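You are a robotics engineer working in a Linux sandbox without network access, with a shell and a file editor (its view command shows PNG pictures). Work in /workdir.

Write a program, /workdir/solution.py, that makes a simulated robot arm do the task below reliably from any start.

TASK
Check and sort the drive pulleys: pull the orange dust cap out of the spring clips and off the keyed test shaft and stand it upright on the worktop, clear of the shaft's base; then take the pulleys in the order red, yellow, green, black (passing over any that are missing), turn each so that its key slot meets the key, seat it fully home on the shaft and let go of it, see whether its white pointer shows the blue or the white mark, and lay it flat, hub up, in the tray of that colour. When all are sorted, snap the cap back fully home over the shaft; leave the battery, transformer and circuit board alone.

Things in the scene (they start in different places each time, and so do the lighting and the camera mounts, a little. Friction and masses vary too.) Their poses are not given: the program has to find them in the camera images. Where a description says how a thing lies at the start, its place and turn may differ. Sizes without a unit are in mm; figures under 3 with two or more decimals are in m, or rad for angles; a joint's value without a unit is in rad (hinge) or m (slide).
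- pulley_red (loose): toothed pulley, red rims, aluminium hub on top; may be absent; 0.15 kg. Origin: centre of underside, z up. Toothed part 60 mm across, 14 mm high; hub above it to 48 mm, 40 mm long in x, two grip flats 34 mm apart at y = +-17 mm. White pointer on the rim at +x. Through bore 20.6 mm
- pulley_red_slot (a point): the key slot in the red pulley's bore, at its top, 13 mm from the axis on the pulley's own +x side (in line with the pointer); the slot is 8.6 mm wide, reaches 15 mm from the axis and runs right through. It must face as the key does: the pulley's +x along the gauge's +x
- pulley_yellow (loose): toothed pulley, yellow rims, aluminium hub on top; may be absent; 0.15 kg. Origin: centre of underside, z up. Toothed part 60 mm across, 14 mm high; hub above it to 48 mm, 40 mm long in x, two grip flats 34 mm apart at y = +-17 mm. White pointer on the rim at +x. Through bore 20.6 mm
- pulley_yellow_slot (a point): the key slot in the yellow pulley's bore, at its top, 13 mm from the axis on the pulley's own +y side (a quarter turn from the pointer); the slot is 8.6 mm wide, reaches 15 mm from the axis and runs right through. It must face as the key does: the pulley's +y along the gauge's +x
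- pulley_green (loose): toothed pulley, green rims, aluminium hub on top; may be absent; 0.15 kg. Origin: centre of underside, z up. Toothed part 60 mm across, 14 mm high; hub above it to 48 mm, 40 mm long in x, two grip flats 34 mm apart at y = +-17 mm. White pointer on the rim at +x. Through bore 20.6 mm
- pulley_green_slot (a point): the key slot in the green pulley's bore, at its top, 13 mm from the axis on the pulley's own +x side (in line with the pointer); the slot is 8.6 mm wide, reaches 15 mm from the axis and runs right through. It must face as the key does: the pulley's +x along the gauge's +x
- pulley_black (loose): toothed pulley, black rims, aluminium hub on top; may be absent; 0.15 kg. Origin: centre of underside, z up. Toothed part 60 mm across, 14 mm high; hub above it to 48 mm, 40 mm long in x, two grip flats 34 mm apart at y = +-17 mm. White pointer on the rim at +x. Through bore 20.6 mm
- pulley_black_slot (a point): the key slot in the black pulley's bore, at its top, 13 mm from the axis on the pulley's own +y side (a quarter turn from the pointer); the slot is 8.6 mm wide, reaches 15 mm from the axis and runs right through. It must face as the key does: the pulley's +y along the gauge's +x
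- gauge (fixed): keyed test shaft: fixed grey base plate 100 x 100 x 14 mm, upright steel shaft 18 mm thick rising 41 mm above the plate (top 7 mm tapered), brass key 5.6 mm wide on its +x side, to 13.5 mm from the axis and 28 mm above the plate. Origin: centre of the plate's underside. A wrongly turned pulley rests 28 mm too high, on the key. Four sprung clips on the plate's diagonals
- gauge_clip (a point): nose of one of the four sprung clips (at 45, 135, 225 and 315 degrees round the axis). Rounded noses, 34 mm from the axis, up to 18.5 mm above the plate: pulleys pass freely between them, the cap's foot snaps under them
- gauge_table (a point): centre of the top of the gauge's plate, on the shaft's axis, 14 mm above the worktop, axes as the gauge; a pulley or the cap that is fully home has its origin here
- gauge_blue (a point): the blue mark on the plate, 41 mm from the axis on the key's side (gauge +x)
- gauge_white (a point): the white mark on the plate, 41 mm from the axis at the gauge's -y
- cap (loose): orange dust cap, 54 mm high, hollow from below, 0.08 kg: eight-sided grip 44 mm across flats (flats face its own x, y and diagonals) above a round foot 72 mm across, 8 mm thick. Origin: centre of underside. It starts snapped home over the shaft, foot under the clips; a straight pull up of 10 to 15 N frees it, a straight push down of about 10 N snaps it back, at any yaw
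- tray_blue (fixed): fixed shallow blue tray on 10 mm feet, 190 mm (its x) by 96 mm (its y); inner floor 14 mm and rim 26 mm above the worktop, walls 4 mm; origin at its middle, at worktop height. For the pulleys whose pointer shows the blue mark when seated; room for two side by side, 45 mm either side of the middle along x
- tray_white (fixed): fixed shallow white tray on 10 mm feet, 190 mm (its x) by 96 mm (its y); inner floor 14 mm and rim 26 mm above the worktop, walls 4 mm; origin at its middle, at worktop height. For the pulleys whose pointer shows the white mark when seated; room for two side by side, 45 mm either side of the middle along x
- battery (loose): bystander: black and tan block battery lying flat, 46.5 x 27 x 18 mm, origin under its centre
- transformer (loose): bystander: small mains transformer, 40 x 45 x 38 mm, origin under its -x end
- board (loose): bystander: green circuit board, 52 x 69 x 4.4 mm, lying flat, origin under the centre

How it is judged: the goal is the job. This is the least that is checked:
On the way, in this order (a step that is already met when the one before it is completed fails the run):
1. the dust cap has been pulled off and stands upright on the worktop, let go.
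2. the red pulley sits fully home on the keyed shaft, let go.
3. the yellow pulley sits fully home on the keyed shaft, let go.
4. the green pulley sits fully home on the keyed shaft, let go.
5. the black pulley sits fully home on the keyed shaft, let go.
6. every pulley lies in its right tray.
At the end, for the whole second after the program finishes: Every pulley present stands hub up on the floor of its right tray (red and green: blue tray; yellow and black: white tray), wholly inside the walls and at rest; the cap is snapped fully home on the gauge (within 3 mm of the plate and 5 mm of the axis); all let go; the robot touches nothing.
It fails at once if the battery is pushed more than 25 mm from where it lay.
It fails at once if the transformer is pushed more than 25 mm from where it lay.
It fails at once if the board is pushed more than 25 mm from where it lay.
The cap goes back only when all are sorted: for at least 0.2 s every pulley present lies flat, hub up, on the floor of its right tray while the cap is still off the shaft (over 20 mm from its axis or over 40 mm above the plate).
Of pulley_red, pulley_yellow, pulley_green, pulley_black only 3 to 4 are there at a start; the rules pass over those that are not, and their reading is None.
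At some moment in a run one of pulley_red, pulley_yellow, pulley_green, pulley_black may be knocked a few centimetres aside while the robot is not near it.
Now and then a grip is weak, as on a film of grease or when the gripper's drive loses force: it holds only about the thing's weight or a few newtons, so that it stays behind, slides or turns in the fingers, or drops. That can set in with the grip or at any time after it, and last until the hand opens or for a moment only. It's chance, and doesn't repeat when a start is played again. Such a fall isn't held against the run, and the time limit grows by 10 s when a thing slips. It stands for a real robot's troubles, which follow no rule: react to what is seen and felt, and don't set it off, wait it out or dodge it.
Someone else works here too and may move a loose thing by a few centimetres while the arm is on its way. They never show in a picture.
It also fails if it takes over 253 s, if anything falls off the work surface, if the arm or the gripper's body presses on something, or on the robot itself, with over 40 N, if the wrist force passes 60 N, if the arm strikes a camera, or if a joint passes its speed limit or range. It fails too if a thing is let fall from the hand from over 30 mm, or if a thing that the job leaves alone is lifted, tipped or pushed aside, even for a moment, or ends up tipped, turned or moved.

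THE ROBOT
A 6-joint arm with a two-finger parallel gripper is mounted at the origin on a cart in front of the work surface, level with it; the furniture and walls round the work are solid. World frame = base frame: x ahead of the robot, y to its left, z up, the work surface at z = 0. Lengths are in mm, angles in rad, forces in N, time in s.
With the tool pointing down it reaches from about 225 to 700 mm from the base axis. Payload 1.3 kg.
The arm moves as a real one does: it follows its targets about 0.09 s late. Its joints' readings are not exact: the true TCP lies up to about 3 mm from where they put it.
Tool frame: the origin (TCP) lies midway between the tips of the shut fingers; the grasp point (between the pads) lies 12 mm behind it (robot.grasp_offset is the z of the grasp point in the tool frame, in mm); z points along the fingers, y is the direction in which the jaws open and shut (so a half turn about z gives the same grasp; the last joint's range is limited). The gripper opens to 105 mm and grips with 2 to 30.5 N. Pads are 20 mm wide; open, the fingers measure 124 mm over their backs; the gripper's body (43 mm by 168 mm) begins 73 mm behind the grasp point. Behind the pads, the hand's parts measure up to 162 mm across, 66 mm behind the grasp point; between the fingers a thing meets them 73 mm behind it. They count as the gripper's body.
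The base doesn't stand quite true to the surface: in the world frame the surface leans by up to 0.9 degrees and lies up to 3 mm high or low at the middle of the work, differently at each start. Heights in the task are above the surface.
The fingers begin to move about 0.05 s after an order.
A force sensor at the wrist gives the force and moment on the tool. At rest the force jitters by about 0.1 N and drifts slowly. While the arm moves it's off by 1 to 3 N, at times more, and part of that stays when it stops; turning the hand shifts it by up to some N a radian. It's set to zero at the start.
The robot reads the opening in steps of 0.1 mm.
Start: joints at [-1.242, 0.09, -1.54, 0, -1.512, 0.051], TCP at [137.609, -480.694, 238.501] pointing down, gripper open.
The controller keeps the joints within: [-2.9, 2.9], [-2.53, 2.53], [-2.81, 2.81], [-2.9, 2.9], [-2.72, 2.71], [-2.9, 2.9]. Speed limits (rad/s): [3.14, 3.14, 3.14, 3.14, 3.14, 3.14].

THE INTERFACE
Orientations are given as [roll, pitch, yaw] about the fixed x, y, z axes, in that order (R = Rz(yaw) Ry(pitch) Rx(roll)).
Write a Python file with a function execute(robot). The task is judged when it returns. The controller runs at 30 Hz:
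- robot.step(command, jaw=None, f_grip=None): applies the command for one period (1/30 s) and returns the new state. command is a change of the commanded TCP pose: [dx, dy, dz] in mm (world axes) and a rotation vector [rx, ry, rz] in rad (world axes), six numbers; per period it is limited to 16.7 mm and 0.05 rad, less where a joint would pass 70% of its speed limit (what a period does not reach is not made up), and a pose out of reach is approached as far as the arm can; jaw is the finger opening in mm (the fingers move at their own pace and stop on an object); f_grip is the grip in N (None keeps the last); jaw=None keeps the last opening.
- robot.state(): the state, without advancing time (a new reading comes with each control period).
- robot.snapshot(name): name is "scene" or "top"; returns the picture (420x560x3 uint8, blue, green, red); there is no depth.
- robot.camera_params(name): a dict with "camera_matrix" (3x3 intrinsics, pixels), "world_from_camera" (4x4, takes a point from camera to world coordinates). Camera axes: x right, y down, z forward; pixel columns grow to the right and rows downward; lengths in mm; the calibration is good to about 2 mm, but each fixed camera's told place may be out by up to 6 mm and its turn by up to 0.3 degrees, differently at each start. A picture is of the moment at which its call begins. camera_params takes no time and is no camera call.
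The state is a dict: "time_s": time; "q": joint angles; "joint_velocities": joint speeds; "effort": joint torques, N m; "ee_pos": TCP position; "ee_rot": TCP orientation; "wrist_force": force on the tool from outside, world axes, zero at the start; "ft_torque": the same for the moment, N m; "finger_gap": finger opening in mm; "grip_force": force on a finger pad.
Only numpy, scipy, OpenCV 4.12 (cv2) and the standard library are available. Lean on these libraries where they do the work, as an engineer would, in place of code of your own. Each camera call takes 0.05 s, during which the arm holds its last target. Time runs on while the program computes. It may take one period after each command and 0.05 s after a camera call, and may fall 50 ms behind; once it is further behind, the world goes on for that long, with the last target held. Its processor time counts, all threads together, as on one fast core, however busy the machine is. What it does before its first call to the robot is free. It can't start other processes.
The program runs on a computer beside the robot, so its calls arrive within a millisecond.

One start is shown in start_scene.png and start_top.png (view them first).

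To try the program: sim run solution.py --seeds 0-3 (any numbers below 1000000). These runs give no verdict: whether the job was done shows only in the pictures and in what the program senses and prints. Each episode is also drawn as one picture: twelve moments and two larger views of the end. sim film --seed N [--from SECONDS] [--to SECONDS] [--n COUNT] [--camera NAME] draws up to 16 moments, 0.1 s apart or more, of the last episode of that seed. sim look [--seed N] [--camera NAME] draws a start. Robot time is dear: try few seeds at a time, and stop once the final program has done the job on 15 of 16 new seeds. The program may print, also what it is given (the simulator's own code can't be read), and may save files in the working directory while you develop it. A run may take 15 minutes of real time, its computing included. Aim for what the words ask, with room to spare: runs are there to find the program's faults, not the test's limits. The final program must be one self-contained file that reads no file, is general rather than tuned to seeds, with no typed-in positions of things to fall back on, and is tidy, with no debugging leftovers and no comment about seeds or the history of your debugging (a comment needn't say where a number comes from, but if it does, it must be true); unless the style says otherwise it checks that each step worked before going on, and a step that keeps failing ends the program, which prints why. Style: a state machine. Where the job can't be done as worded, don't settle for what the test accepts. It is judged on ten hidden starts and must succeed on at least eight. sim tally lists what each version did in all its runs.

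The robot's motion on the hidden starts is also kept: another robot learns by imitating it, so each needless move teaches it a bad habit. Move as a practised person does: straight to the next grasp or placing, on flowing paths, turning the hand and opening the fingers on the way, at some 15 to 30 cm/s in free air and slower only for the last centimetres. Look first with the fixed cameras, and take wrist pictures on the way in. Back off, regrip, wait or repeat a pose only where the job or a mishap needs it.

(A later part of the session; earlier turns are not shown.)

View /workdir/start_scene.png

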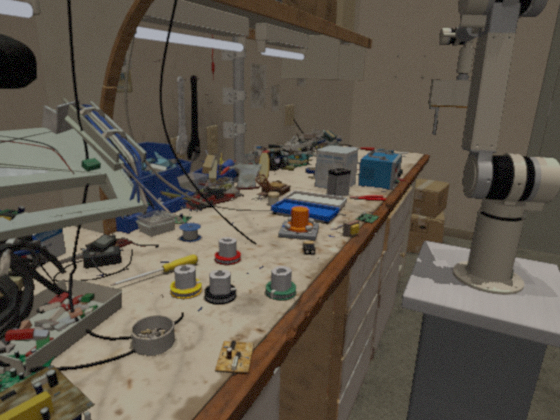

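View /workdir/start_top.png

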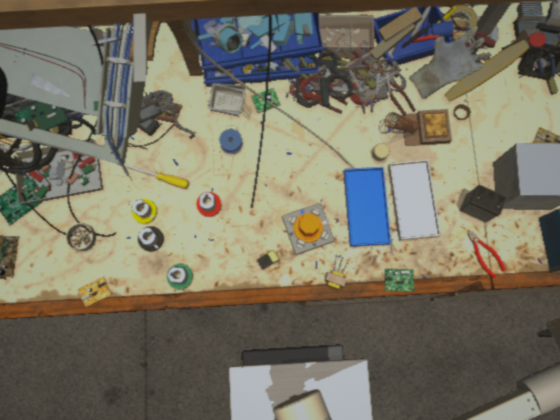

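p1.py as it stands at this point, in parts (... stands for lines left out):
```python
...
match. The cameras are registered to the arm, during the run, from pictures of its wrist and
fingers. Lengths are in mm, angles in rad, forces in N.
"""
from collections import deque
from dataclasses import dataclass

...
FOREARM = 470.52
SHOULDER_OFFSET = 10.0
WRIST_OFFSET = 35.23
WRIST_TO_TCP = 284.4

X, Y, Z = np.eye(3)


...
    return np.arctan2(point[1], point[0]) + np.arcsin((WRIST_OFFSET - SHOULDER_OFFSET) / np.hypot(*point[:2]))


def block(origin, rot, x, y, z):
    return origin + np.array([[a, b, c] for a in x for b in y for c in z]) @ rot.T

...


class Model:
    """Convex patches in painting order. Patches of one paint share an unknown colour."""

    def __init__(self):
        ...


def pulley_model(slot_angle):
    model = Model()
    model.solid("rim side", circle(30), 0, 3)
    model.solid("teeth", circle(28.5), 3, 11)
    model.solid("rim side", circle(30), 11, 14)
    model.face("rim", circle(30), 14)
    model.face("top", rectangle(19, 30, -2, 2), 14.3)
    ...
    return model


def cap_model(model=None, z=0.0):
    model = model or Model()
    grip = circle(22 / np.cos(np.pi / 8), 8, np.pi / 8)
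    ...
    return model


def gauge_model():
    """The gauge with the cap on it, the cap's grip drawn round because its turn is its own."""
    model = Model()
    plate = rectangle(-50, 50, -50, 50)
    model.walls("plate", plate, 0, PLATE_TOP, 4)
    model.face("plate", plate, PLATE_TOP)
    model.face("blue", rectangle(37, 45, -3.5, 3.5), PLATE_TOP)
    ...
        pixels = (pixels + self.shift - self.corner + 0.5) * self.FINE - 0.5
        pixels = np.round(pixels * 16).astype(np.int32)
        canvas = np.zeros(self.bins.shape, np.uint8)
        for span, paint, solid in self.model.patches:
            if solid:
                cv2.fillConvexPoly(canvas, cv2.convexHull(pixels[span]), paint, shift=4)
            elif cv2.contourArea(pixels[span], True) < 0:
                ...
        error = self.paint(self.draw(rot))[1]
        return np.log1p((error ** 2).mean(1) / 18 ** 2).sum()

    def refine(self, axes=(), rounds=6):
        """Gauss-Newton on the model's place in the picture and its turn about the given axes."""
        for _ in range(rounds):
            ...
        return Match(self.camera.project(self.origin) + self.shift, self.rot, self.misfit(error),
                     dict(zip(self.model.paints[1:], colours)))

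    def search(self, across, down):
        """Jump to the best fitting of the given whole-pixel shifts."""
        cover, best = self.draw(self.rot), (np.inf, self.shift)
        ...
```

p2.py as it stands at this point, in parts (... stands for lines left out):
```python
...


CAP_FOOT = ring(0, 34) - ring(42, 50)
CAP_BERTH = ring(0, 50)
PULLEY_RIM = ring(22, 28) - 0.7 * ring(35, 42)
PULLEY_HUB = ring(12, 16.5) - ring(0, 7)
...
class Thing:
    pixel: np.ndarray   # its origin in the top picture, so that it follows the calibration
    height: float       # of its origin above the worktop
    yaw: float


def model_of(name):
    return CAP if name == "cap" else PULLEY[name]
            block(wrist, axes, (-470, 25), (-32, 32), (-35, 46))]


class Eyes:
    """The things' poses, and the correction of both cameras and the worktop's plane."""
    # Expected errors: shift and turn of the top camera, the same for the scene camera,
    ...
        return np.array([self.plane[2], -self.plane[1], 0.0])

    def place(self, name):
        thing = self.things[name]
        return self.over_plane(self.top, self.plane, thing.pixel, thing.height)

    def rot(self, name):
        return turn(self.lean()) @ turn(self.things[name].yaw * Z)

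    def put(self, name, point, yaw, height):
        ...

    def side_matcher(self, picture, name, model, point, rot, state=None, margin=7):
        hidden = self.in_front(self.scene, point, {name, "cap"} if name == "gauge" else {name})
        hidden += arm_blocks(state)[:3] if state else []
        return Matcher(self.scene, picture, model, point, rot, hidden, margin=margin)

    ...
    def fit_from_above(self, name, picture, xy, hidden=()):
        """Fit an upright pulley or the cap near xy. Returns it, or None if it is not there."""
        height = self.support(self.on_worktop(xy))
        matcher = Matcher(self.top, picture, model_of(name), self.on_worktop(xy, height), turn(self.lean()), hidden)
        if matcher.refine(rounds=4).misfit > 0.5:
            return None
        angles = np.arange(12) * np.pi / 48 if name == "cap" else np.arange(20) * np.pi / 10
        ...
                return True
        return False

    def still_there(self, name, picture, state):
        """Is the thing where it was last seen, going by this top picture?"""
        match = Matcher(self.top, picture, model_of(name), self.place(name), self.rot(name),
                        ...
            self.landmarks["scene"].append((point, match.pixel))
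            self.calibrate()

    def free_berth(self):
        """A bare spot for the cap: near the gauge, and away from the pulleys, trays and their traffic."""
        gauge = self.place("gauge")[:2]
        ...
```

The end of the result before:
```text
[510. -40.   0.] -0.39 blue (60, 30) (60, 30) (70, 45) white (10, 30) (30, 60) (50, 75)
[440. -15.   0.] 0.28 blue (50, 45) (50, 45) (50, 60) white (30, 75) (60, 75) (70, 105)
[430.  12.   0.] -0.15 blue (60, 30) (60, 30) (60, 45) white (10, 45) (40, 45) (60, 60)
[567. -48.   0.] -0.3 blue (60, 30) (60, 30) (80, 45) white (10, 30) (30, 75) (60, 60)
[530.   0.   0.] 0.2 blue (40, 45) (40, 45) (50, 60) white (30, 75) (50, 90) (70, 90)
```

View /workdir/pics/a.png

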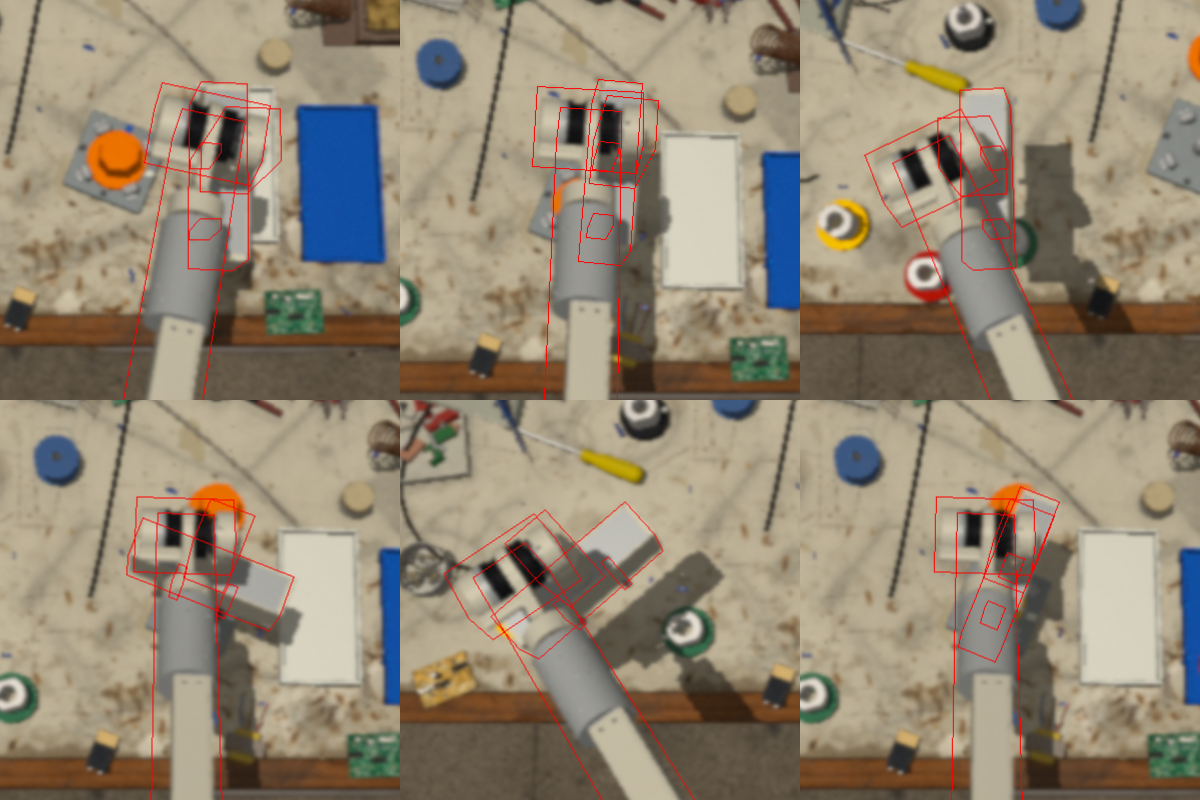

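```bash
cd /workdir; python3 - <<'E'
s=open('p1.py').read()
# undersides, for toppled things
s=s.replace('''    model = Model()
    model.solid("rim side", circle(30), 0, 3)''','''    model = Model()
    model.face("bore", circle(10.3, 14)[::-1], 0)
    model.face("rim", circle(30)[::-1], 0)
    model.solid("rim side", circle(30), 0, 3)''')
a=s.index("def cap_model");b=s.index("def gauge_model")
s=s[:a]+'''def cap_model():
    model = Model()
    grip = circle(22 / np.cos(np.pi / 8), 8, np.pi / 8)
    model.face("hollow", circle(18)[::-1], 0)
    model.face("top", circle(36, 24)[::-1], 0)
    model.solid("foot side", circle(36, 24), 0, 8)
    model.face("top", circle(36, 24), 8)
    model.walls("grip", grip, 8, 54, 8)
    model.face("top", grip, 54)
    return model


'''+s[b:]
s=s.replace('''        for span, paint, solid in self.model.patches:
''','''        from_above = (self.camera.place - self.origin) @ rot[:, 2] > 0
        for span, paint, solid in self.model.patches[::1 if from_above else -1]:
''')
s=s.replace('"""Convex patches in painting order. Patches','"""Convex patches, in the order in which to paint them from above. Patches').replace("Patches of one paint share an unknown colour.\"\"\"","\n\n    Patches of one paint share a colour, which is not known beforehand.\n    \"\"\"").replace("above. \n","above.\n")
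a=s.index("    def refine(self");b=s.index("    def search(self")
s=s[:a]+'''    def linearise(self, axes):
        """The present match, with the weighted errors and their slopes by shift and by turn."""
        cover = self.draw(self.rot)
        self.set_background(cover)
        pixel = self.camera.project(self.origin) + self.shift
        if self.used.sum() < 30:
            return Match(pixel, self.rot, 1.0, {}), np.zeros((1, 2 + len(axes))), np.zeros(1)
        colours, error, weight = self.paint(cover)
        slopes = [-np.gradient(cover, axis=1), -np.gradient(cover, axis=0)]
        slopes += [(self.draw(turn(0.05 * a) @ self.rot) - self.draw(turn(-0.05 * a) @ self.rot)) / 0.1
                   for a in axes]
        root, behind = np.sqrt(weight), self.background[self.used]
        jacobian = np.stack([((s[self.used][:, 1:] @ colours + s[self.used][:, :1] * behind) * root).ravel()
                             for s in slopes], 1)
        match = Match(pixel, self.rot, self.misfit(error), dict(zip(self.model.paints[1:], colours)))
        return match, jacobian, (error * root).ravel()

    def refine(self, axes=(), rounds=6):
        """Gauss-Newton on the model's place in the picture and its turn about the given axes."""
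        damping = np.diag([50.0, 50.0] + [2e4] * len(axes))
        for _ in range(rounds):
            match, jacobian, error = self.linearise(axes)
            step = np.linalg.solve(jacobian.T @ jacobian + damping, jacobian.T @ error)
            self.shift = self.shift + limit(step[:2], 1.5)
            for amount, axis in zip(step[2:], axes):
                self.rot = turn(np.clip(amount, -0.15, 0.15) * axis) @ self.rot
            if np.abs(step[:2]).max() < 0.04 and np.abs(step[2:]).max(initial=0) < 0.005:
                break
        match.pixel, match.rot = self.camera.project(self.origin) + self.shift, self.rot
        return match

'''+s[b:]
open('p1.py','w').write(s)

s=open('p2.py').read()
s=s.replace("CAP_BERTH = ring(0, 50)","CAP_BERTH = ring(0, 58)")
a=s.index("def block(");b=s.index("class Eyes")
s=s[:a]+'''def arm_outline(state):
    return arm_blocks(state["ee_pos"], hand_frame(state), state["finger_gap"])


def covered(camera, blocks, points):
    """The share of these points that lie behind the blocks in the camera's picture."""
    hulls = [cv2.convexHull(camera.project(corners).astype(np.float32)) for corners in blocks]
    return np.mean([any(cv2.pointPolygonTest(hull, pixel, True) > -1.5 for hull in hulls)
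                    for pixel in camera.project(points).tolist()])


'''+s[b:]
s=s.replace("    yaw: float\n","    yaw: float\n    tilt: tuple = (0.0, 0.0, 0.0)   # rotation vector away from upright\n")
s=s.replace('''        return turn(self.lean()) @ turn(self.things[name].yaw * Z)''','''        thing = self.things[name]
        return turn(self.lean() + thing.tilt) @ turn(thing.yaw * Z)''')
s=s.replace("arm_blocks(state)[:3]","arm_outline(state)[:3]")
a=s.index("    def still_there");b=s.index("    def free_berth")
s=s[:a]+'''    def still_there(self, name, picture, hidden):
        """Does this top picture show the thing where it was last seen or left?"""
        match = Matcher(self.top, picture, model_of(name), self.place(name), self.rot(name),
                        hidden).refine([] if name == "cap" else [Z], rounds=4)
        moved = np.linalg.norm(match.pixel - self.things[name].pixel)
        turned = abs(wrap(yaw_of(match.rot) - self.things[name].yaw))
        print("      still", name, "%.2f %.2f %.2f" % (match.misfit, moved, turned), self.looks_like(name, match))  # DEV
        return self.looks_like(name, match) and moved < 1.3 and turned < 0.12

    def review(self, names, picture, state):
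        """Bring these things up to date from a top picture. Returns those hidden and those lost."""
        blocks, plan, hidden, lost = arm_outline(state), Plan(self.top, picture, self.gain), [], []
        for name in names:
            if not self.still_there(name, picture, blocks):
                if covered(self.top, blocks, self.place(name) + at_height(circle(28, 8), 20)) > 0.2:
                    hidden.append(name)
                elif not self.find(name, plan, blocks):
                    lost.append(name)
        return hidden, lost

    def in_place(self, name):
        """Does the scene camera show the thing where it should be?"""
        picture, state = self.shoot("scene")
        place = self.place(name)
        matcher = self.side_matcher(picture, name, model_of(name), place, self.rot(name), state)
        match = matcher.refine()
        print("      side", name, matcher.shift.round(1), round(match.misfit, 2))  # DEV
        return match.misfit < 0.5 and np.linalg.norm(matcher.shift) < 1.3

    def sideways_view(self, name, picture, state, place, rot, heights, axes=()):
        """Fit a thing in the scene picture that may be higher or lower than place.

        Returns the match, how much higher it is, and how far it is out sideways.
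        """
        up = self.scene.project(place + Z) - self.scene.project(place)
        rows = sorted({round(h * up[1]) for h in heights})
        matcher = self.side_matcher(picture, name, model_of(name), place, rot, state, 5 + np.abs(rows).max())
        matcher.search([0], rows)
        match = matcher.refine(axes)
        rise, aside = matcher.shift @ np.array([up, (up[1], -up[0])]).T / (up @ up)
        print("      view", name, "rise %.1f aside %.1f misfit %.2f" % (rise, aside, match.misfit))  # DEV
        return match, rise, aside

    def height_on_shaft(self, name):
        """How far above fully home the thing on the shaft is; None if it is not seen there."""
        picture, state = self.shoot("scene")
        home = self.place("gauge") + PLATE_TOP * Z
        match, rise, aside = self.sideways_view(name, picture, state, home, self.rot(name), range(0, 44, 4))
        return rise if match.misfit < 0.65 and abs(aside) < 5 else None

    def slip_in_hand(self, name, offset, rot):
        """How far the held thing has slid down the fingers, and whether it has swung in them."""
        picture, state = self.shoot("scene")
        hand = hand_frame(state)
        match, rise, aside = self.sideways_view(name, picture, state, state["ee_pos"] + hand @ offset,
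                                                hand @ rot, range(-24, 8, 4), [hand[:, 1]])
        if match.misfit > 0.5:
            return 0.0, False
        swing = Rotation.from_matrix(hand.T @ match.rot @ rot.T).as_rotvec()[1]
        print("      swing %.2f" % swing)  # DEV
        return (-rise if abs(rise) > 3.5 else 0.0), abs(swing) > 0.12 or abs(aside) > 3.5

    def read_mark(self, name):
        """The mark at which the seated pulley's pointer is seen; None if at neither."""
        picture, state = self.shoot("top")
        home, gauge = self.place("gauge") + PLATE_TOP * Z, self.rot("gauge")
        matcher = Matcher(self.top, picture, PULLEY[name], home, gauge, arm_outline(state))
        matcher.refine(rounds=3)
        matcher.rot = gauge @ turn(best_turn([matcher], np.arange(16) * np.pi / 8) * Z)
        match = matcher.refine([Z])
        angle = yaw_of(gauge.T @ match.rot)
        print("      read", name, matcher.shift.round(2), "%.2f angle %.2f" % (match.misfit, angle), self.looks_like(name, match))  # DEV
        if self.looks_like(name, match) and np.linalg.norm(matcher.shift) < 2:
            for mark, mark_angle in MARK_ANGLE.items():
                if abs(wrap(angle - mark_angle)) < 0.3:
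                    return mark
        return None

    def locate(self, name, near):
        """Find a thing that has been moved or dropped. Returns whether it was found."""
        picture, state = self.shoot("top")
        if not self.find(name, Plan(self.top, picture, self.gain), arm_outline(state)):
            return False
        if self.on_shaft(name):
            rise = self.height_on_shaft(name) or 0.0
            self.put(name, self.place("gauge"), self.things[name].yaw, PLATE_TOP + (rise if rise > 4 else 0))
        return True

    def on_shaft(self, name):
        return np.linalg.norm((self.place(name) - self.place("gauge"))[:2]) < 16

    def viewpoint(self, tcp, yaw, gap, centre, radius):
        """The hand's place, nearest to tcp, at which the arm leaves this disc in the top camera's view."""
        disc = centre + at_height(np.vstack([circle(radius, 12), circle(radius / 2, 4)]), 0)
        hand, sides = turn(yaw * Z), [self.place(name)[1] for name in self.things]
        for distance in range(0, 500, 10 if radius < 50 else 25):
            for step in circle(distance, 16):
                place = tcp + (*step, 0)
                if 300 < np.hypot(*place[:2]) < 670 and place[0] > 300 and min(sides) < place[1] < max(*sides, centre[1] + 110) \\
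                        and within_range(place, yaw) and not covered(self.top, arm_blocks(place, hand, gap), disc):
                    return place
        return tcp

    # ---- the arm as a calibration target

    def sight_wrist(self):
        """Register the top camera on the wrist. Returns the picture and the arm's state in it."""
        picture, state = self.shoot("top")
        point, axes = wrist_frame(state)
        matcher = Matcher(self.top, picture, WRIST, point, axes, margin=9)
        if not self.landmarks["top"]:
            matcher.search(range(-6, 7, 3), range(-6, 7, 3))
        match = matcher.refine(rounds=8)
        print("      wrist", matcher.shift.round(2), round(match.misfit, 2))  # DEV
        if match.misfit < 0.25:
            self.landmarks["top"].append((point, match.pixel))
            self.calibrate()
        return picture, state

    def sight_fingers(self):
        """Register the scene camera on the fingers."""
        picture, state = self.shoot("scene")
        point, hand = state["ee_pos"], hand_frame(state)
        model = finger_model(state["finger_gap"], np.sign((point - self.scene.place) @ hand[:, 1]))
        matcher = Matcher(self.scene, picture, model, point, hand, backdrop=self.backdrop)
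        match = matcher.refine(rounds=8)
        print("      fingers", matcher.shift.round(2), round(match.misfit, 2))  # DEV
        if match.misfit < 0.3 and np.linalg.norm(matcher.shift) < 4:
            self.landmarks["scene"].append((point, match.pixel))
            self.calibrate()

'''+s[b:]
s=s.replace('''        matcher = Matcher(self.top, picture, model_of(name), self.on_worktop(xy, height), turn(self.lean()), hidden)
''','''        matcher = Matcher(self.top, picture, model_of(name), self.on_worktop(xy, height), turn(self.lean()), hidden)
''')
open('p2.py','w').write(s)

s=open('p1.py').read()
s=s.replace("def block(origin",'''def within_range(point, yaw):
    """Can the last joint give the hand this yaw over this point?"""
    return abs(bearing(point) - yaw) < LAST_JOINT_RANGE


def block(origin''').replace("WRIST_TO_TCP = 284.4\n","WRIST_TO_TCP = 284.4\nLAST_JOINT_RANGE = 2.84\n")
open('p1.py','w').write(s)

s=open('p3.py').read()
s=s.replace("LAST_JOINT_RANGE = 2.84\n","")
a=s.index("def bearing");b=s.index("class Arm");s=s[:a]+s[b:]
s=s.replace("        self.history =","        self.give = np.zeros(3)      # how far the hand has yielded sideways since it last travelled\n        self.history =")
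a=s.index("    def halt");s=s[:a]+'''    def halt(self):
        while self.velocity.any() or self.spin:
            self.step()

    def wait(self, seconds):
        for _ in range(round(seconds / PERIOD)):
            self.step()

    def travel(self, goal, yaw, cruise, leave=-np.inf, looks=()):
        """Arc over to goal(): up past the height leave, across at the height cruise, and down.

        looks are (distance, action) pairs, run as the goal comes that near. The hand is still
        moving when this returns.
        """
        looks, start, span = list(looks), self.target[2], None
        self.give = np.zeros(3)
        while True:
            end = goal()
            way, twist = (end - self.target)[:2], yaw - self.yaw
            distance = np.linalg.norm(way)
            left = distance + 50 * abs(twist) + 100 * np.linalg.norm(self.wanted_lean - self.lean)
            span = span or left + 1
            if looks and left < looks[0][0]:
                looks.pop(0)[1]()
            elif left < 2.5 and -3 < self.target[2] - end[2] < 16:
                return
            level = max(end[2], min(cruise + max(start - cruise, 0) * min(left / span, 1), end[2] + 1.2 * left))
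            clear = 1.0 if self.target[2] > leave + 12 or left < 2.5 else max(self.target[2] - leave, 0) / 12
            if clear == 1:
                leave = -np.inf
            else:
                level = max(cruise, leave + 18)
            duration = max(distance / SPEED, abs(twist) / SPIN, 1e-3)
            speed = clear * min(distance / duration, braking(distance, BRAKE))
            spin = clear * np.sign(twist) * min(abs(twist) / duration, braking(abs(twist), SPIN_BRAKE))
            climb = np.clip(braking(level - self.target[2], BRAKE, 8.0), -CLIMB, CLIMB)
            self.step(np.r_[speed * way / max(distance, 1e-6), climb], spin, trimming=left < 15, leaning=clear == 1)
            if np.linalg.norm(self.force(2) - self.forces[0]) > 14:
                raise Mishap("the hand met something on its way")

    def slide(self, end, speed, stop_force, zero=None, yaw=None, end_speed=0.0, yielding=False):
        """Go along the hand's own axis to end. Returns True if stop_force is met first."""
        zero = self.force(6) if zero is None else zero
        yaw = self.yaw if yaw is None else yaw
        axis = turn(self.lean)[:, 2]
        sense = np.sign((end - self.target) @ axis)
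        while True:
            way = end + self.give - self.target
            left, felt = sense * way @ axis, self.force() - zero
            if -sense * felt @ axis > stop_force:
                return True
            if left < (0.6 if end_speed == 0 else end_speed * PERIOD / 2):
                return False
            sideways = (felt - limit(felt * (1, 1, 0), 2.0)) * (1, 1, 0)
            if yielding:
                self.give += limit(0.06 * sideways, 0.5)
            rate = min(speed, np.hypot(end_speed, braking(left, BRAKE, 14.0)))
            self.step(limit(10 * (way - sense * left * axis), 60) + sense * rate * axis, 10 * (yaw - self.yaw),
                      trimming=not sideways.any())

    def rise(self, distance, speed, stop_force, zero=None, end_speed=0.0):
        """Draw straight back, giving way sideways. Returns True if stop_force is met first."""
        self.give = np.zeros(3)
        return self.slide(self.target + distance * turn(self.lean)[:, 2], speed, stop_force, zero,
                          end_speed=end_speed, yielding=True)

    def ease_off(self, press=0.0):
        """Stop at once, and take the target back to where the hand really is."""
        self.velocity = np.zeros(3)
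        self.step(jump=(0, 0, self.tcp[2] - press - self.target[2]))

    def feel_way(self, pattern, zero):
        """Press lightly and move through (dx, dy, dyaw) offsets. Returns whether the load sank in."""
        self.ease_off(press=1.5)
        start, start_yaw, level, light = self.target.copy(), self.yaw, self.tcp[2], 0
        for dx, dy, dyaw in pattern:
            press = (self.force(2) - zero)[2]
            light = light + 1 if press < 1.2 else 0
            if light > 3 and self.tcp[2] < level - 2:
                self.give += (self.target - start) * (1, 1, 0)
                return True
            way = start + (dx, dy, 0) - self.target
            self.step((15 * way[0], 15 * way[1], np.clip(3 * (press - 4), -12, 12)), 15 * (start_yaw + dyaw - self.yaw))
        return False

    def close(self, yielding=False):
        """Shut the fingers on what is between them; a yielding hand centres itself on it."""
        zero, gaps = self.force(4), deque(maxlen=3)
        self.jaw, self.grip = 0.0, GRIP
        axis = heading(self.yaw + np.pi / 2)
        for count in range(40):
            push = (self.force() - zero) @ axis if yielding else 0.0
            push -= np.clip(push, -2.0, 2.0)
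            self.step(jump=axis * np.clip(0.08 * push, -0.8, 0.8))
            gaps.append(self.gap)
            if count > 4 and np.ptp(gaps) < 0.25 and abs(push) < 1.5:
                return

    def open(self, width):
        self.held_width, self.jaw = None, width
        for _ in range(30):
            self.step()
            if self.gap > width - 8:
                return
        raise GiveUp("the fingers don't open")


'''
s=s.replace("trimming=False):","trimming=False, leaning=False):").replace('''        self.lean = self.lean + limit(0.2 * (self.wanted_lean - self.lean), 0.015)
''','''        if leaning:
            self.lean = self.lean + limit(0.2 * (self.wanted_lean - self.lean), 0.014)
''').replace("LAG = 0.09\n","LAG = 0.09\nGRIP = 30.0\n")
open('p3.py','w').write(s)
E
cat > p4.py <<'E'
# ---------------------------------------------------------------- the job

TIME_ALLOWED = 245.0
MAX_MISHAPS = 6
EMPTY_CRUISE = 98.0     # height of the fingertips between grasps
LOADED_CRUISE = 78.0    # height of a carried thing's underside
OPENING = 22.0          # by which the fingers open wider than the thing


def spiral():
    angles = np.sqrt(np.linspace(0, 1, 150)) * 6 * np.pi
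    return [(a / np.pi * np.cos(a), a / np.pi * np.sin(a), 0.0) for a in angles]


def twisting():
    phases = np.linspace(0, 4 * np.pi, 130)
    return [(0.0, 0.0, 0.03 * (1 + p) * np.sin(p)) for p in phases]


@dataclass
class Hold:
    offset: np.ndarray   # the thing's origin in the hand's frame
    yaw: float           # the thing's turn in the hand's frame
    width: float


class Job:
    """The state machine: each state is a method that returns the next state, or None at the end."""

    def __init__(self, robot):
        self.eyes, self.arm = Eyes(robot), Arm(robot)
        self.pulleys = []
        self.item = "cap"
        self.hold = None
        self.leave = -np.inf     # the hand must rise to here before it moves sideways
        self.parked = False      # the cap has been stood on the worktop
        self.rests = {}          # a free spot on the worktop for each loose thing
        self.marks = {}          # the mark read for each checked pulley
        self.berths = {}         # each checked pulley's place along its tray
        self.unconfirmed = set()  # put down, but not yet seen there
        self.search_at = None
        self.mishaps = Counter()

    def run(self):
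        state = self.survey
        while state:
            if self.arm.state["time_s"] > TIME_ALLOWED:
                raise GiveUp("out of time")
            print("%.1f" % self.arm.state["time_s"], state.__name__, self.item)  # DEV
            try:
                state = state()
            except Mishap as mishap:
                print(f"{self.arm.state['time_s']:.1f} s, {self.item}: {mishap}")
                self.mishaps[self.item] += 1
                if self.mishaps[self.item] > MAX_MISHAPS:
                    raise GiveUp(f"too many tries with {self.item}; last, {mishap}") from None
                state = self.recover

    # ---- states

    def survey(self):
        missing = self.eyes.survey()
        if missing:
            raise GiveUp("can't find " + ", ".join(missing))
        self.pulleys = [colour for colour in COLOURS if colour in self.eyes.things]
        self.rests = {colour: self.eyes.place(colour) for colour in self.pulleys}
        self.rests["cap"] = self.eyes.free_berth()
        return self.fetch

    def choose(self):
        """Pick the thing to handle next, and see where it is now."""
        waiting = [colour for colour in self.pulleys if not self.is_sorted(colour)]
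        self.item = waiting[0] if waiting and self.parked else "cap"
        if self.item not in self.unconfirmed and self.eyes.review([self.item], *self.eyes.shoot("top"))[1]:
            raise Mishap("it is no longer where it was")
        return self.fetch

    def fetch(self):
        eyes, arm, name = self.eyes, self.arm, self.item
        on_shaft = eyes.on_shaft(name)
        yaw, width = self.choose_grasp()
        depth, top = (27.0, 54.0) if name == "cap" else (22.0, 48.0)
        if not eyes.landmarks["top"]:
            looks = [(130, eyes.sight_wrist), (25, eyes.sight_fingers)]
        else:
            looks = [] if on_shaft else [(25, self.last_look)]
        arm.jaw, arm.wanted_lean = width + OPENING, eyes.lean() + eyes.things[name].tilt
        cruise = arm.target[2] if on_shaft and name != "cap" else self.height(EMPTY_CRUISE)
        arm.travel(lambda: self.above(name, top + 10), yaw, cruise, self.leave, looks)
        self.leave = -np.inf
        if arm.slide(self.above(name, depth), 130, 8, yaw=yaw):
            raise Mishap("the fingers came down on something")
        if name == "cap" or not on_shaft:
            detour = self.check_others()
            if detour:
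                self.leave = self.above(name, top + 4)[2]
                return detour
        self.grasp(width, on_shaft)
        if on_shaft:
            return self.draw_off
        self.leave = arm.tcp[2] + top - depth
        return self.destination()

    def draw_off(self):
        """Pull the held thing straight up: the cap out of its clips, a pulley off the key."""
        arm, zero = self.arm, self.arm.force(4)
        if self.item == "cap":
            stuck = arm.rise(14, 50, 32, zero, end_speed=50) or arm.rise(16, 110, 32, zero, end_speed=110)
        else:
            stuck = arm.rise(30, 110, 20, zero, end_speed=110)
        if stuck:
            arm.ease_off()
            self.release()
            raise Mishap("it sticks on the shaft")
        self.check_hold(must_be_true=False)
        self.leave = self.carrying(self.shaft_point(SHAFT_HEIGHT + 3), arm.yaw)[2]
        return self.destination()

    def park(self):
        self.put_down(self.rests["cap"], 0.0)
        self.parked = True
        return self.choose

    def seat(self):
        arm, name = self.arm, self.item
        yaw = self.seating_yaw(arm.yaw, self.hold.yaw)
        self.carry_over_shaft(yaw)
        zero = arm.force(6)
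        for _ in range(4):
            if not arm.slide(self.carrying(self.shaft_point(5), yaw), 45, 7, zero, yaw, 25, yielding=True):
                arm.slide(self.carrying(self.shaft_point(-5), yaw), 25, 4, zero, yielding=True)
            height = arm.tcp[2] - self.carrying(self.shaft_point(0), yaw)[2]
            print("   seat height %.1f" % height, arm.give, arm.force() - zero)  # DEV
            if height < KEY_HEIGHT - 6:
                arm.ease_off()
                self.release()
                self.eyes.put(name, self.shaft_point(0), arm.yaw + self.hold.yaw, PLATE_TOP)
                return self.read
            if not arm.feel_way(spiral() if height > KEY_HEIGHT + 4 else twisting(), zero):
                break
            yaw = arm.yaw
        raise Mishap("it won't go down the shaft")

    def read(self):
        """Move the hand just out of the top camera's way, check the seat and read the pointer."""
        eyes, arm, name = self.eyes, self.arm, self.item
        self.step_aside(self.shaft_point(14), 33, self.shaft_point(48 + 17)[2])
        mark, rise = eyes.read_mark(name), eyes.height_on_shaft(name)
        if rise is None or rise > 4 or mark is None:
            raise Mishap("it is not seen fully home with its pointer at a mark")
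        print(f"{name} pulley shows the {mark} mark")
        self.marks[name] = mark
        taken = [self.berths[other] for other in self.berths if other != name and self.marks[other] == mark]
        tray = eyes.rot(f"{mark} tray")[:, 0] @ (eyes.place("gauge") - eyes.place(f"{mark} tray"))
        self.berths[name] = -taken[0] if taken else np.copysign(TRAY_PITCH, tray)
        return self.fetch

    def lay(self):
        self.put_down(self.berth(self.item), TRAY_FLOOR)
        return self.choose

    def snap(self):
        arm = self.arm
        self.carry_over_shaft(arm.yaw)
        zero = arm.force(6)
        if not arm.slide(self.carrying(self.shaft_point(22), arm.yaw), 70, 10, zero, end_speed=35, yielding=True):
            arm.slide(self.carrying(self.shaft_point(-6), arm.yaw), 35, 22, zero, yielding=True)
        height = arm.tcp[2] - self.carrying(self.shaft_point(0), arm.yaw)[2]
        print("   snap height %.1f" % height, arm.give, arm.force() - zero)  # DEV
        arm.ease_off()
        if height > 24:
            raise Mishap("it won't go down the shaft")
        self.release()
        self.eyes.put("cap", self.shaft_point(0), arm.yaw + self.hold.yaw, PLATE_TOP)
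        return self.finish

    def finish(self):
        self.arm.rise(65, CLIMB, 20)
        self.arm.halt()
        rise = self.eyes.height_on_shaft("cap")
        if rise is None or rise > 3:
            raise Mishap("it is not seen fully home")
        print("all pulleys are sorted and the cap is back on")
        return None

    def recover(self):
        """Get clear after a mishap; what is still held goes down on the worktop for a fresh grip."""
        arm = self.arm
        self.search_at = arm.tcp + 0.15 * arm.velocity if self.hold else self.eyes.place(self.item)
        if np.linalg.norm(arm.force(2) - arm.forces[0]) > 6:
            arm.ease_off()
        if arm.held_width:
            self.leave = max(arm.tcp[2], self.carrying(self.shaft_point(SHAFT_HEIGHT + 3), arm.yaw)[2])
            self.put_down(self.rests[self.item], 0.0)
            self.search_at = self.eyes.place(self.item)
        else:
            arm.jaw = (44 if self.item == "cap" else 40) + OPENING
            self.leave = min(arm.tcp[2] + 30, self.height(EMPTY_CRUISE - 18))
        self.hold = None
        return self.look

    def look(self):
        """Uncover the spot where the thing should be, and find it again."""
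        eyes, name = self.eyes, self.item
        for radius in (70, 170):
            self.step_aside(eyes.on_worktop(self.search_at, 25), radius, self.height(EMPTY_CRUISE))
            if eyes.locate(name, self.search_at):
                break
        else:
            raise GiveUp(f"can't find {name} lying in a way that it can be picked up")
        print("   found", name, eyes.place(name), eyes.things[name])  # DEV
        self.unconfirmed.discard(name)
        if name == "cap":
            self.parked = self.cap_stands_clear()
        return self.choose

    # ---- geometry

    def height(self, above_worktop):
        return self.eyes.on_worktop(self.eyes.place("gauge"), above_worktop)[2]

    def above(self, name, height):
        return self.eyes.place(name) + height * self.eyes.rot(name)[:, 2]

    def shaft_point(self, above_plate):
        return self.above("gauge", PLATE_TOP + above_plate)

    def carrying(self, point, yaw):
        """Where the TCP is when the held thing's origin is at this point."""
        return point - turn(self.eyes.lean()) @ turn(yaw * Z) @ self.hold.offset

    def berth(self, name):
        tray = f"{self.marks[name]} tray"
        return self.eyes.place(tray) + self.eyes.rot(tray) @ (self.berths[name], 0, TRAY_FLOOR)

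    def is_sorted(self, name):
        if name not in self.marks:
            return False
        miss = (self.eyes.place(name) - self.berth(name)) @ self.eyes.rot(f"{self.marks[name]} tray")
        return bool(np.all(np.abs(miss) < (13, 11, 4))) and not any(self.eyes.things[name].tilt)

    def cap_stands_clear(self):
        cap = self.eyes.things["cap"]
        local = ((self.eyes.place("cap") - self.eyes.place("gauge")) @ self.eyes.rot("gauge"))[:2]
        return cap.height == 0 and not any(cap.tilt) and np.linalg.norm((np.abs(local) - 50).clip(0)) > 45

    def seating_yaw(self, hand_yaw, turn_in_hand):
        """The nearest hand yaw that brings the slot to the key; None if the last joint can't give it."""
        wanted = self.eyes.things["gauge"].yaw - SLOT_ANGLE[self.item] - turn_in_hand
        options = [hand_yaw + wrap(wanted - hand_yaw) + k * 2 * np.pi for k in (-1, 0, 1)]
        return min((yaw for yaw in options if within_range(self.shaft_point(0), yaw)),
                   key=lambda yaw: abs(yaw - hand_yaw), default=None)

    def choose_grasp(self):
        """Hand yaw and width of the grasp that needs the least turning, now and at the shaft.

        A pulley is taken by its flats, or by the hub's round ends where the last joint's range
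        rules the flats out.
        """
        name, now, options = self.item, self.arm.yaw, []
        thing, place = self.eyes.things[name], self.eyes.place(name)
        pitch = np.pi / 4 if name == "cap" else np.pi / 2
        for k in range(-12, 13):
            yaw, ends = thing.yaw + k * pitch, name != "cap" and k % 2
            then = yaw if name == "cap" or name in self.marks else self.seating_yaw(yaw, thing.yaw - yaw)
            if then is not None and within_range(place, yaw):
                cost = abs(yaw - now) + abs(then - yaw) + (10 if ends and name not in self.marks else 0)
                options.append((cost, yaw, 44.0 if name == "cap" else 40.0 if ends else 34.0))
        return min(options)[1:]

    def destination(self):
        if self.item == "cap":
            return self.snap if all(self.is_sorted(colour) for colour in self.pulleys) else self.park
        return self.lay if self.item in self.marks else self.seat

    # ---- parts of states

    def last_look(self):
        if not self.eyes.in_place(self.item):
            raise Mishap("it is no longer where it was")

    def check_others(self):
        """From one top picture, refine the calibration and check what has been put down.

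        Returns the state to go to instead of gripping, if something needs attention first.
        """
        names = [name for name in (*self.marks, "cap") if name != self.item]
        hidden, lost = self.eyes.review(names, *self.eyes.sight_wrist())
        self.unconfirmed &= set(hidden + lost)
        if self.item == "cap":
            lost += [name for name in hidden if name in self.unconfirmed]
        if lost:
            self.item, self.search_at = lost[0], self.eyes.place(lost[0])
            return self.look
        return None if all(self.is_sorted(name) for name in self.marks if name != self.item) else self.choose

    def grasp(self, width, on_shaft):
        eyes, arm, name = self.eyes, self.arm, self.item
        arm.close(yielding=on_shaft)
        if abs(arm.gap - width) < 5 and arm.state["grip_force"] < GRIP / 2:
            print(f"{arm.state['time_s']:.1f} s, {name}: the grip is weak; gripping again")
            arm.open(width + OPENING)
            arm.close(yielding=on_shaft)
        print("   gap", arm.gap, arm.state["grip_force"])  # DEV
        if not -2 < arm.gap - width < (4.5 if name == "cap" or name in self.marks else 1.8):
            arm.open(width + OPENING)
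            raise Mishap("the fingers did not close squarely on it")
        offset = (eyes.place(name) - arm.tcp) @ hand_frame(arm.state) * (1, 0, 1)
        self.hold = Hold(offset, wrap(eyes.things[name].yaw - arm.yaw), width)
        arm.held_width, arm.wanted_lean = width, eyes.lean()

    def release(self):
        self.arm.open(self.hold.width + OPENING)
        self.leave = self.arm.tcp[2] + 29

    def check_hold(self, must_be_true=True):
        slid, swung = self.eyes.slip_in_hand(self.item, self.hold.offset, turn(self.hold.yaw * Z))
        if slid:
            print(f"{self.arm.state['time_s']:.1f} s, {self.item}: slid {slid:.0f} mm in the fingers")
            self.hold.offset = self.hold.offset - slid * Z
        if swung and must_be_true:
            raise Mishap("it has swung in the fingers")

    def carry_over_shaft(self, yaw):
        self.arm.travel(lambda: self.carrying(self.shaft_point(SHAFT_HEIGHT + 10), yaw), yaw,
                        self.height(LOADED_CRUISE) - self.hold.offset[2], self.leave, [(12, self.check_hold)])

    def put_down(self, xy, height):
        """Carry the held thing to xy, lower it until it is felt to stand, and let go."""
        eyes, arm = self.eyes, self.arm
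        spot = eyes.on_worktop(xy, height)
        yaw = np.clip(arm.yaw, bearing(spot) - 2.75, bearing(spot) + 2.75)
        arm.travel(lambda: self.carrying(spot + 24 * Z, yaw), yaw,
                   self.height(LOADED_CRUISE) - self.hold.offset[2], self.leave)
        zero = arm.force(8)
        if not arm.slide(self.carrying(spot + 6 * Z, yaw), 100, 7, zero, yaw, 30):
            arm.slide(self.carrying(spot - 6 * Z, yaw), 30, 4, zero)
        arm.ease_off()
        print("   down %.1f" % (arm.tcp - self.carrying(spot, yaw))[2])  # DEV
        self.release()
        eyes.put(self.item, spot, yaw + self.hold.yaw, height)
        self.hold = None
        self.unconfirmed.add(self.item)

    def step_aside(self, centre, radius, height):
        arm = self.arm
        arm.wanted_lean = self.eyes.lean()
        view = self.eyes.viewpoint(np.r_[arm.target[:2], height], arm.yaw, arm.jaw, centre, radius)
        arm.travel(lambda: view, arm.yaw, height, self.leave)
        arm.halt()
        self.hold, self.leave = None, -np.inf


def execute(robot):
    job = Job(robot)
    try:
        job.run()
    except GiveUp as reason:
        job.arm.held_width = None
        job.arm.halt()
        print(f"stopped: {reason}")
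E
sed -i 's/^from collections import deque/from collections import Counter, deque/' p1.py
cat p1.py p2.py p3.py p4.py wrap.py > dev.py; sim run dev.py --seeds 1-2
```

```text
seed 1: ran (68.4 s, 0.35 s of it while the program computed)
  peaks (forces smoothed over 0.04 s; joint_speed as a share of its limit): {'wrist_N': 11.72, 'joint_speed': 0.59}; upsets: ['pulley_green knocked at 43.7 s']
  printed:
    0.0 survey cap
    0.0 fetch cap
          wrist [-2.27  1.19] 0.11
          fingers [-0.04 -0.66] 0.12
          wrist [-0.2   0.04] 0.16
       gap 43.9 29.998912207083777
    3.8 draw_off cap
          view cap rise 0.6 aside -1.1 misfit 0.21
          swing -0.00
    4.3 park cap
       down -1.3
    6.3 choose cap
          still red 0.12 0.02 0.00 True
    6.3 fetch red
          side red [ 0.  -0.3] 0.16
          wrist [-0.08 -0.2 ] 0.16
          still cap 0.14 0.61 0.00 True
       gap 33.9 29.878067672252655
    8.8 seat red
          view red rise 0.4 aside -0.3 misfit 0.14
          swing 0.02
       seat height 0.1 [-0.03  0.04  0.  ] [-1.11  0.62  5.53]
    12.2 read red
          read red [-0.09 -0.13] 0.11 angle 0.00 True
          view red rise 0.2 aside 0.9 misfit 0.19
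    red pulley shows the blue mark
    13.2 fetch red
       gap 33.9 29.99032437801361
    14.7 draw_off red
          view red rise 0.2 aside 0.5 misfit 0.17
          swing 0.01
    15.0 lay red
       down 0.3
    17.2 choose red
          still yellow 0.17 0.03 0.00 True
    17.2 fetch yellow
          side yellow [0.4 0. ] 0.25
          wrist [-0.01 -0.09] 0.2
          still red 0.06 0.38 0.01 True
          still cap 0.14 0.61 0.00 True
       gap 33.9 29.986731112003326
    20.3 seat yellow
          view yellow rise -3.0 aside -0.4 misfit 0.15
          swing -0.10
       seat height 0.5 [0. 0. 0.] [-1.91  0.35  7.77]
    23.8 read yellow
          read yellow [0.02 0.05] 0.14 angle -1.58 True
          view yellow rise -0.4 aside -0.0 misfit 0.20
    yellow pulley shows the white mark
    24.9 fetch yellow
       gap 33.9 29.98506188392639
    26.5 draw_off yellow
          view yellow rise 2.4 aside -1.1 misfit 0.29
          swing 0.04
    26.8 lay yellow
       down 0.6
    29.3 choose yellow
          still green 0.07 0.05 0.02 True
    29.3 fetch green
          side green [ 0.2 -0.1] 0.24
          wrist [ 0.08 -0.02] 0.21
          still red 0.06 0.39 0.01 True
          still yellow 0.09 0.23 0.00 True
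          still cap 0.14 0.60 0.00 True
       gap 33.9 29.97087389230728
    33.5 seat green
          view green rise -2.0 aside -0.8 misfit 0.15
          swing 0.03
       seat height 2.6 [0. 0. 0.] [-1.32  1.11  5.5 ]
    37.5 read green
          read green [-0.04 -0.11] 0.18 angle -0.02 True
          view green rise 0.2 aside 1.0 misfit 0.23
    green pulley shows the blue mark
    38.5 fetch green
       gap 33.9 29.99996781349182
    40.0 draw_off green
          view green rise 0.1 aside 0.3 misfit 0.24
          swing 0.03
    40.3 lay green
       down -0.8
    42.5 choose green
          still black 0.05 0.02 0.00 True
    42.5 fetch black
          side black [-0.2  0.6] 0.08
          wrist [ 0.04 -0.06] 0.17
          still red 0.07 0.39 0.01 True
          still yellow 0.09 0.26 0.01 True
          still green 0.69 1.10 0.26 False
          still cap 0.14 0.61 0.00 True
    45.1 choose black
          still green 0.09 0.02 0.00 True
    45.1 fetch green
          side green [-0.1  0.6] 0.16
          wrist [-0.07  0.35] 0.26
          still red 0.04 0.31 0.02 True
          still yellow 0.09 0.23 0.01 True
          still cap 0.14 0.60 0.00 True
       gap 36.7 29.99435395002365
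    48.2 s, green: the fingers did not close squarely on it
    48.2 recover green
    48.2 look green
       found green [ 502.95 -170.03   11.51] Thing(pixel=array([362.54, 196.22]), height=14.0, yaw=np.float64(-0.2907698022569152), tilt=(0.0, 0.0, 0.0))
    49.3 choose green
          still green 0.08 0.02 0.00 True
    49.3 fetch green
          side green [-0.3  0.6] 0.21
          wrist [-0.07  0.36] 0.27
          still red 0.04 0.34 0.02 True
          still yellow 0.09 0.23 0.01 True
          still cap 0.14 0.61 0.00 True
       gap 36.7 29.99293863773346
    51.4 s, green: the fingers did not close squarely on it
    51.4 recover green
    51.4 look green
       found green [ 503.56 -170.29   11.51] Thing(pixel=array([362.64, 195.97]), height=14.0, yaw=np.float64(-0.2961275847139178), tilt=(0.0, 0.0, 0.0))
    52.5 choose green
          still green 0.08 0.03 0.00 True
    52.5 fetch green
          side green [-0.4  0.8] 0.21
          wrist [-0.04  0.38] 0.27
          still red 0.04 0.30 0.00 True
          still yellow 0.09 0.23 0.02 True
          still cap 0.14 0.60 0.00 True
       gap 36.7 29.994948506355286
    54.5 s, green: the fingers did not close squarely on it
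    54.5 recover green
    54.5 look green
       found green [ 503.69 -170.2    11.51] Thing(pixel=array([362.6 , 195.92]), height=14.0, yaw=np.float64(-0.2735737549573588), tilt=(0.0, 0.0, 0.0))
    55.6 choose green
          still green 0.09 0.05 0.01 True
    55.6 fetch green
          side green [-0.3  0.7] 0.21
          wrist [-0.09  0.41] 0.27
          still red 0.04 0.27 0.04 True
          still yellow 0.09 0.23 0.01 True
          still cap 0.15 0.60 0.00 True
       gap 36.7 29.99215006828308
    57.6 s, green: the fingers did not close squarely on it
    57.6 recover green
    57.6 look green
       found green [ 504.11 -170.38   11.51] Thing(pixel=array([362.67, 195.75]), height=14.0, yaw=np.float64(-0.2925424088903305), tilt=(0.0, 0.0, 0.0))
    58.7 choose green
          still green 0.08 0.01 0.00 True
    58.7 fetch green
          side green [-0.5  0.8] 0.2
          wrist [-0.06  0.34] 0.27
          still red 0.04 0.26 0.03 True
          still yellow 0.09 0.23 0.01 True
          still cap 0.14 0.61 0.00 True
       gap 36.7 29.99177098274231
    60.8 s, green: the fingers did not close squarely on it
    60.8 recover green
    60.8 look green
       found green [ 504.54 -170.46   11.5 ] Thing(pixel=array([362.69, 195.57]), height=14.0, yaw=np.float64(-0.29805479003467183), tilt=(0.0, 0.0, 0.0))
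    61.9 choose green
          still green 0.09 0.02 0.00 True
    61.9 fetch green
          side green [-0.4  0.8] 0.19
          wrist [-0.05  0.33] 0.26
          still red 0.04 0.32 0.00 True
          still yellow 0.09 0.23 0.01 True
          still cap 0.14 0.61 0.00 True
       gap 36.7 29.992420971393585
    63.9 s, green: the fingers did not close squarely on it
    63.9 recover green
    63.9 look green
       found green [ 505.07 -170.7    11.5 ] Thing(pixel=array([362.78, 195.35]), height=14.0, yaw=np.float64(-0.2956110482532054), tilt=(0.0, 0.0, 0.0))
    65.0 choose green
          still green 0.09 0.02 0.00 True
    65.0 fetch green
          side green [-0.4  0.9] 0.2
          wrist [-0.05  0.33] 0.27
          still red 0.04 0.32 0.02 True
          still yellow 0.09 0.26 0.01 True
          still cap 0.14 0.60 0.00 True
       gap 36.7 29.994571208953857
    67.0 s, green: the fingers did not close squarely on it
    stopped: too many tries with green; last, the fingers did not close squarely on it
    log 250_48_1346
seed 2: ran (40.09 s, 0.33 s of it while the program computed)
  peaks (forces smoothed over 0.04 s; joint_speed as a share of its limit): {'wrist_N': 12.8, 'joint_speed': 0.51}; upsets: ['pulley_red was moved 19 mm at 7.1 s']
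  printed:
    0.0 survey cap
    0.0 fetch cap
          wrist [ 0.85 -0.34] 0.1
          fingers [ 0.48 -0.89] 0.31
          wrist [-0.84 -0.25] 0.18
       gap 43.9 29.906249300438503
    3.8 draw_off cap
          view cap rise -1.6 aside -0.4 misfit 0.17
          swing 0.02
    4.3 park cap
       down -0.3
    6.3 choose cap
          still red 0.13 0.18 0.02 True
    6.3 fetch red
          side red [0.1 1. ] 0.45
          wrist [-0.55 -1.09] 0.19
          still cap 0.22 0.40 0.00 True
       gap 21.3 21.21505268746482
    9.3 s, red: the fingers did not close squarely on it
    9.3 recover red
    9.3 look red
       found red [685.18 214.18   1.25] Thing(pixel=array([209.31, 133.98]), height=0.0, yaw=np.float64(2.8384274388803603), tilt=(0.0, 0.0, 0.0))
    10.6 choose red
          still red 0.13 0.00 0.00 True
    10.6 fetch red
          side red [-0.2 -0.2] 0.29
          wrist [-0.16 -0.63] 0.19
          still cap 0.22 0.39 0.00 True
       gap 33.9 29.90951031446457
    12.7 seat red
          view red rise -0.4 aside -1.9 misfit 0.21
          swing 0.01
       seat height 1.0 [3.02 0.88 0.  ] [-1.12 -0.74  8.44]
    17.2 read red
    17.3 s, red: the hand met something on its way
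    17.3 recover red
    17.3 look red
          view red rise 40.8 aside -1.4 misfit 0.24
       found red [449.81 -10.47  52.48] Thing(pixel=array([301.51, 218.9 ]), height=np.float64(54.7617203410292), yaw=np.float64(-0.34294657514154847), tilt=(0.0, 0.0, 0.0))
    18.5 choose red
          still red 0.33 0.77 0.00 False
    18.5 fetch red
       gap 33.9 29.913058876991272
    20.4 draw_off red
          view red rise 0.0 aside -0.8 misfit 0.25
          swing 0.02
    20.7 seat red
          view red rise 0.0 aside -1.0 misfit 0.19
          swing 0.01
       seat height -0.0 [0. 0. 0.] [-1.74 -0.43  5.87]
    22.7 read red
          read red [ 0.07 -0.2 ] 0.15 angle 0.00 True
          view red rise -0.1 aside 0.6 misfit 0.33
    red pulley shows the blue mark
    23.7 fetch red
       gap 33.9 29.96192693710327
    25.3 draw_off red
          view red rise -0.0 aside -0.9 misfit 0.25
          swing 0.01
    25.6 lay red
       down 0.4
    28.3 choose red
          still yellow 0.15 0.21 0.00 True
    28.3 fetch yellow
          side yellow [0. 0.] 0.21
          wrist [0.02 0.02] 0.26
          still red 0.07 0.36 0.03 True
          still cap 0.20 0.39 0.00 True
       gap 33.800000000000004 29.993818402290344
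    32.3 seat yellow
          view yellow rise -1.4 aside 0.5 misfit 0.25
          swing -0.01
       seat height 0.9 [ 0.27 -0.71  0.  ] [ 1.83 -3.07  5.62]
    36.1 read yellow
          read yellow [-1.   -0.02] 0.35 angle -1.57 False
          view yellow rise 15.4 aside 0.9 misfit 0.31
    37.0 s, yellow: it is not seen fully home with its pointer at a mark
    37.0 recover yellow
    37.0 look yellow
    stopped: can't find yellow lying in a way that it can be picked up
    log 216_25_1371
seed 1 drawn, picture: /workdir/pics/film_16_1.png
seed 2 drawn, picture: /workdir/pics/film_16_2.png
2 run
```

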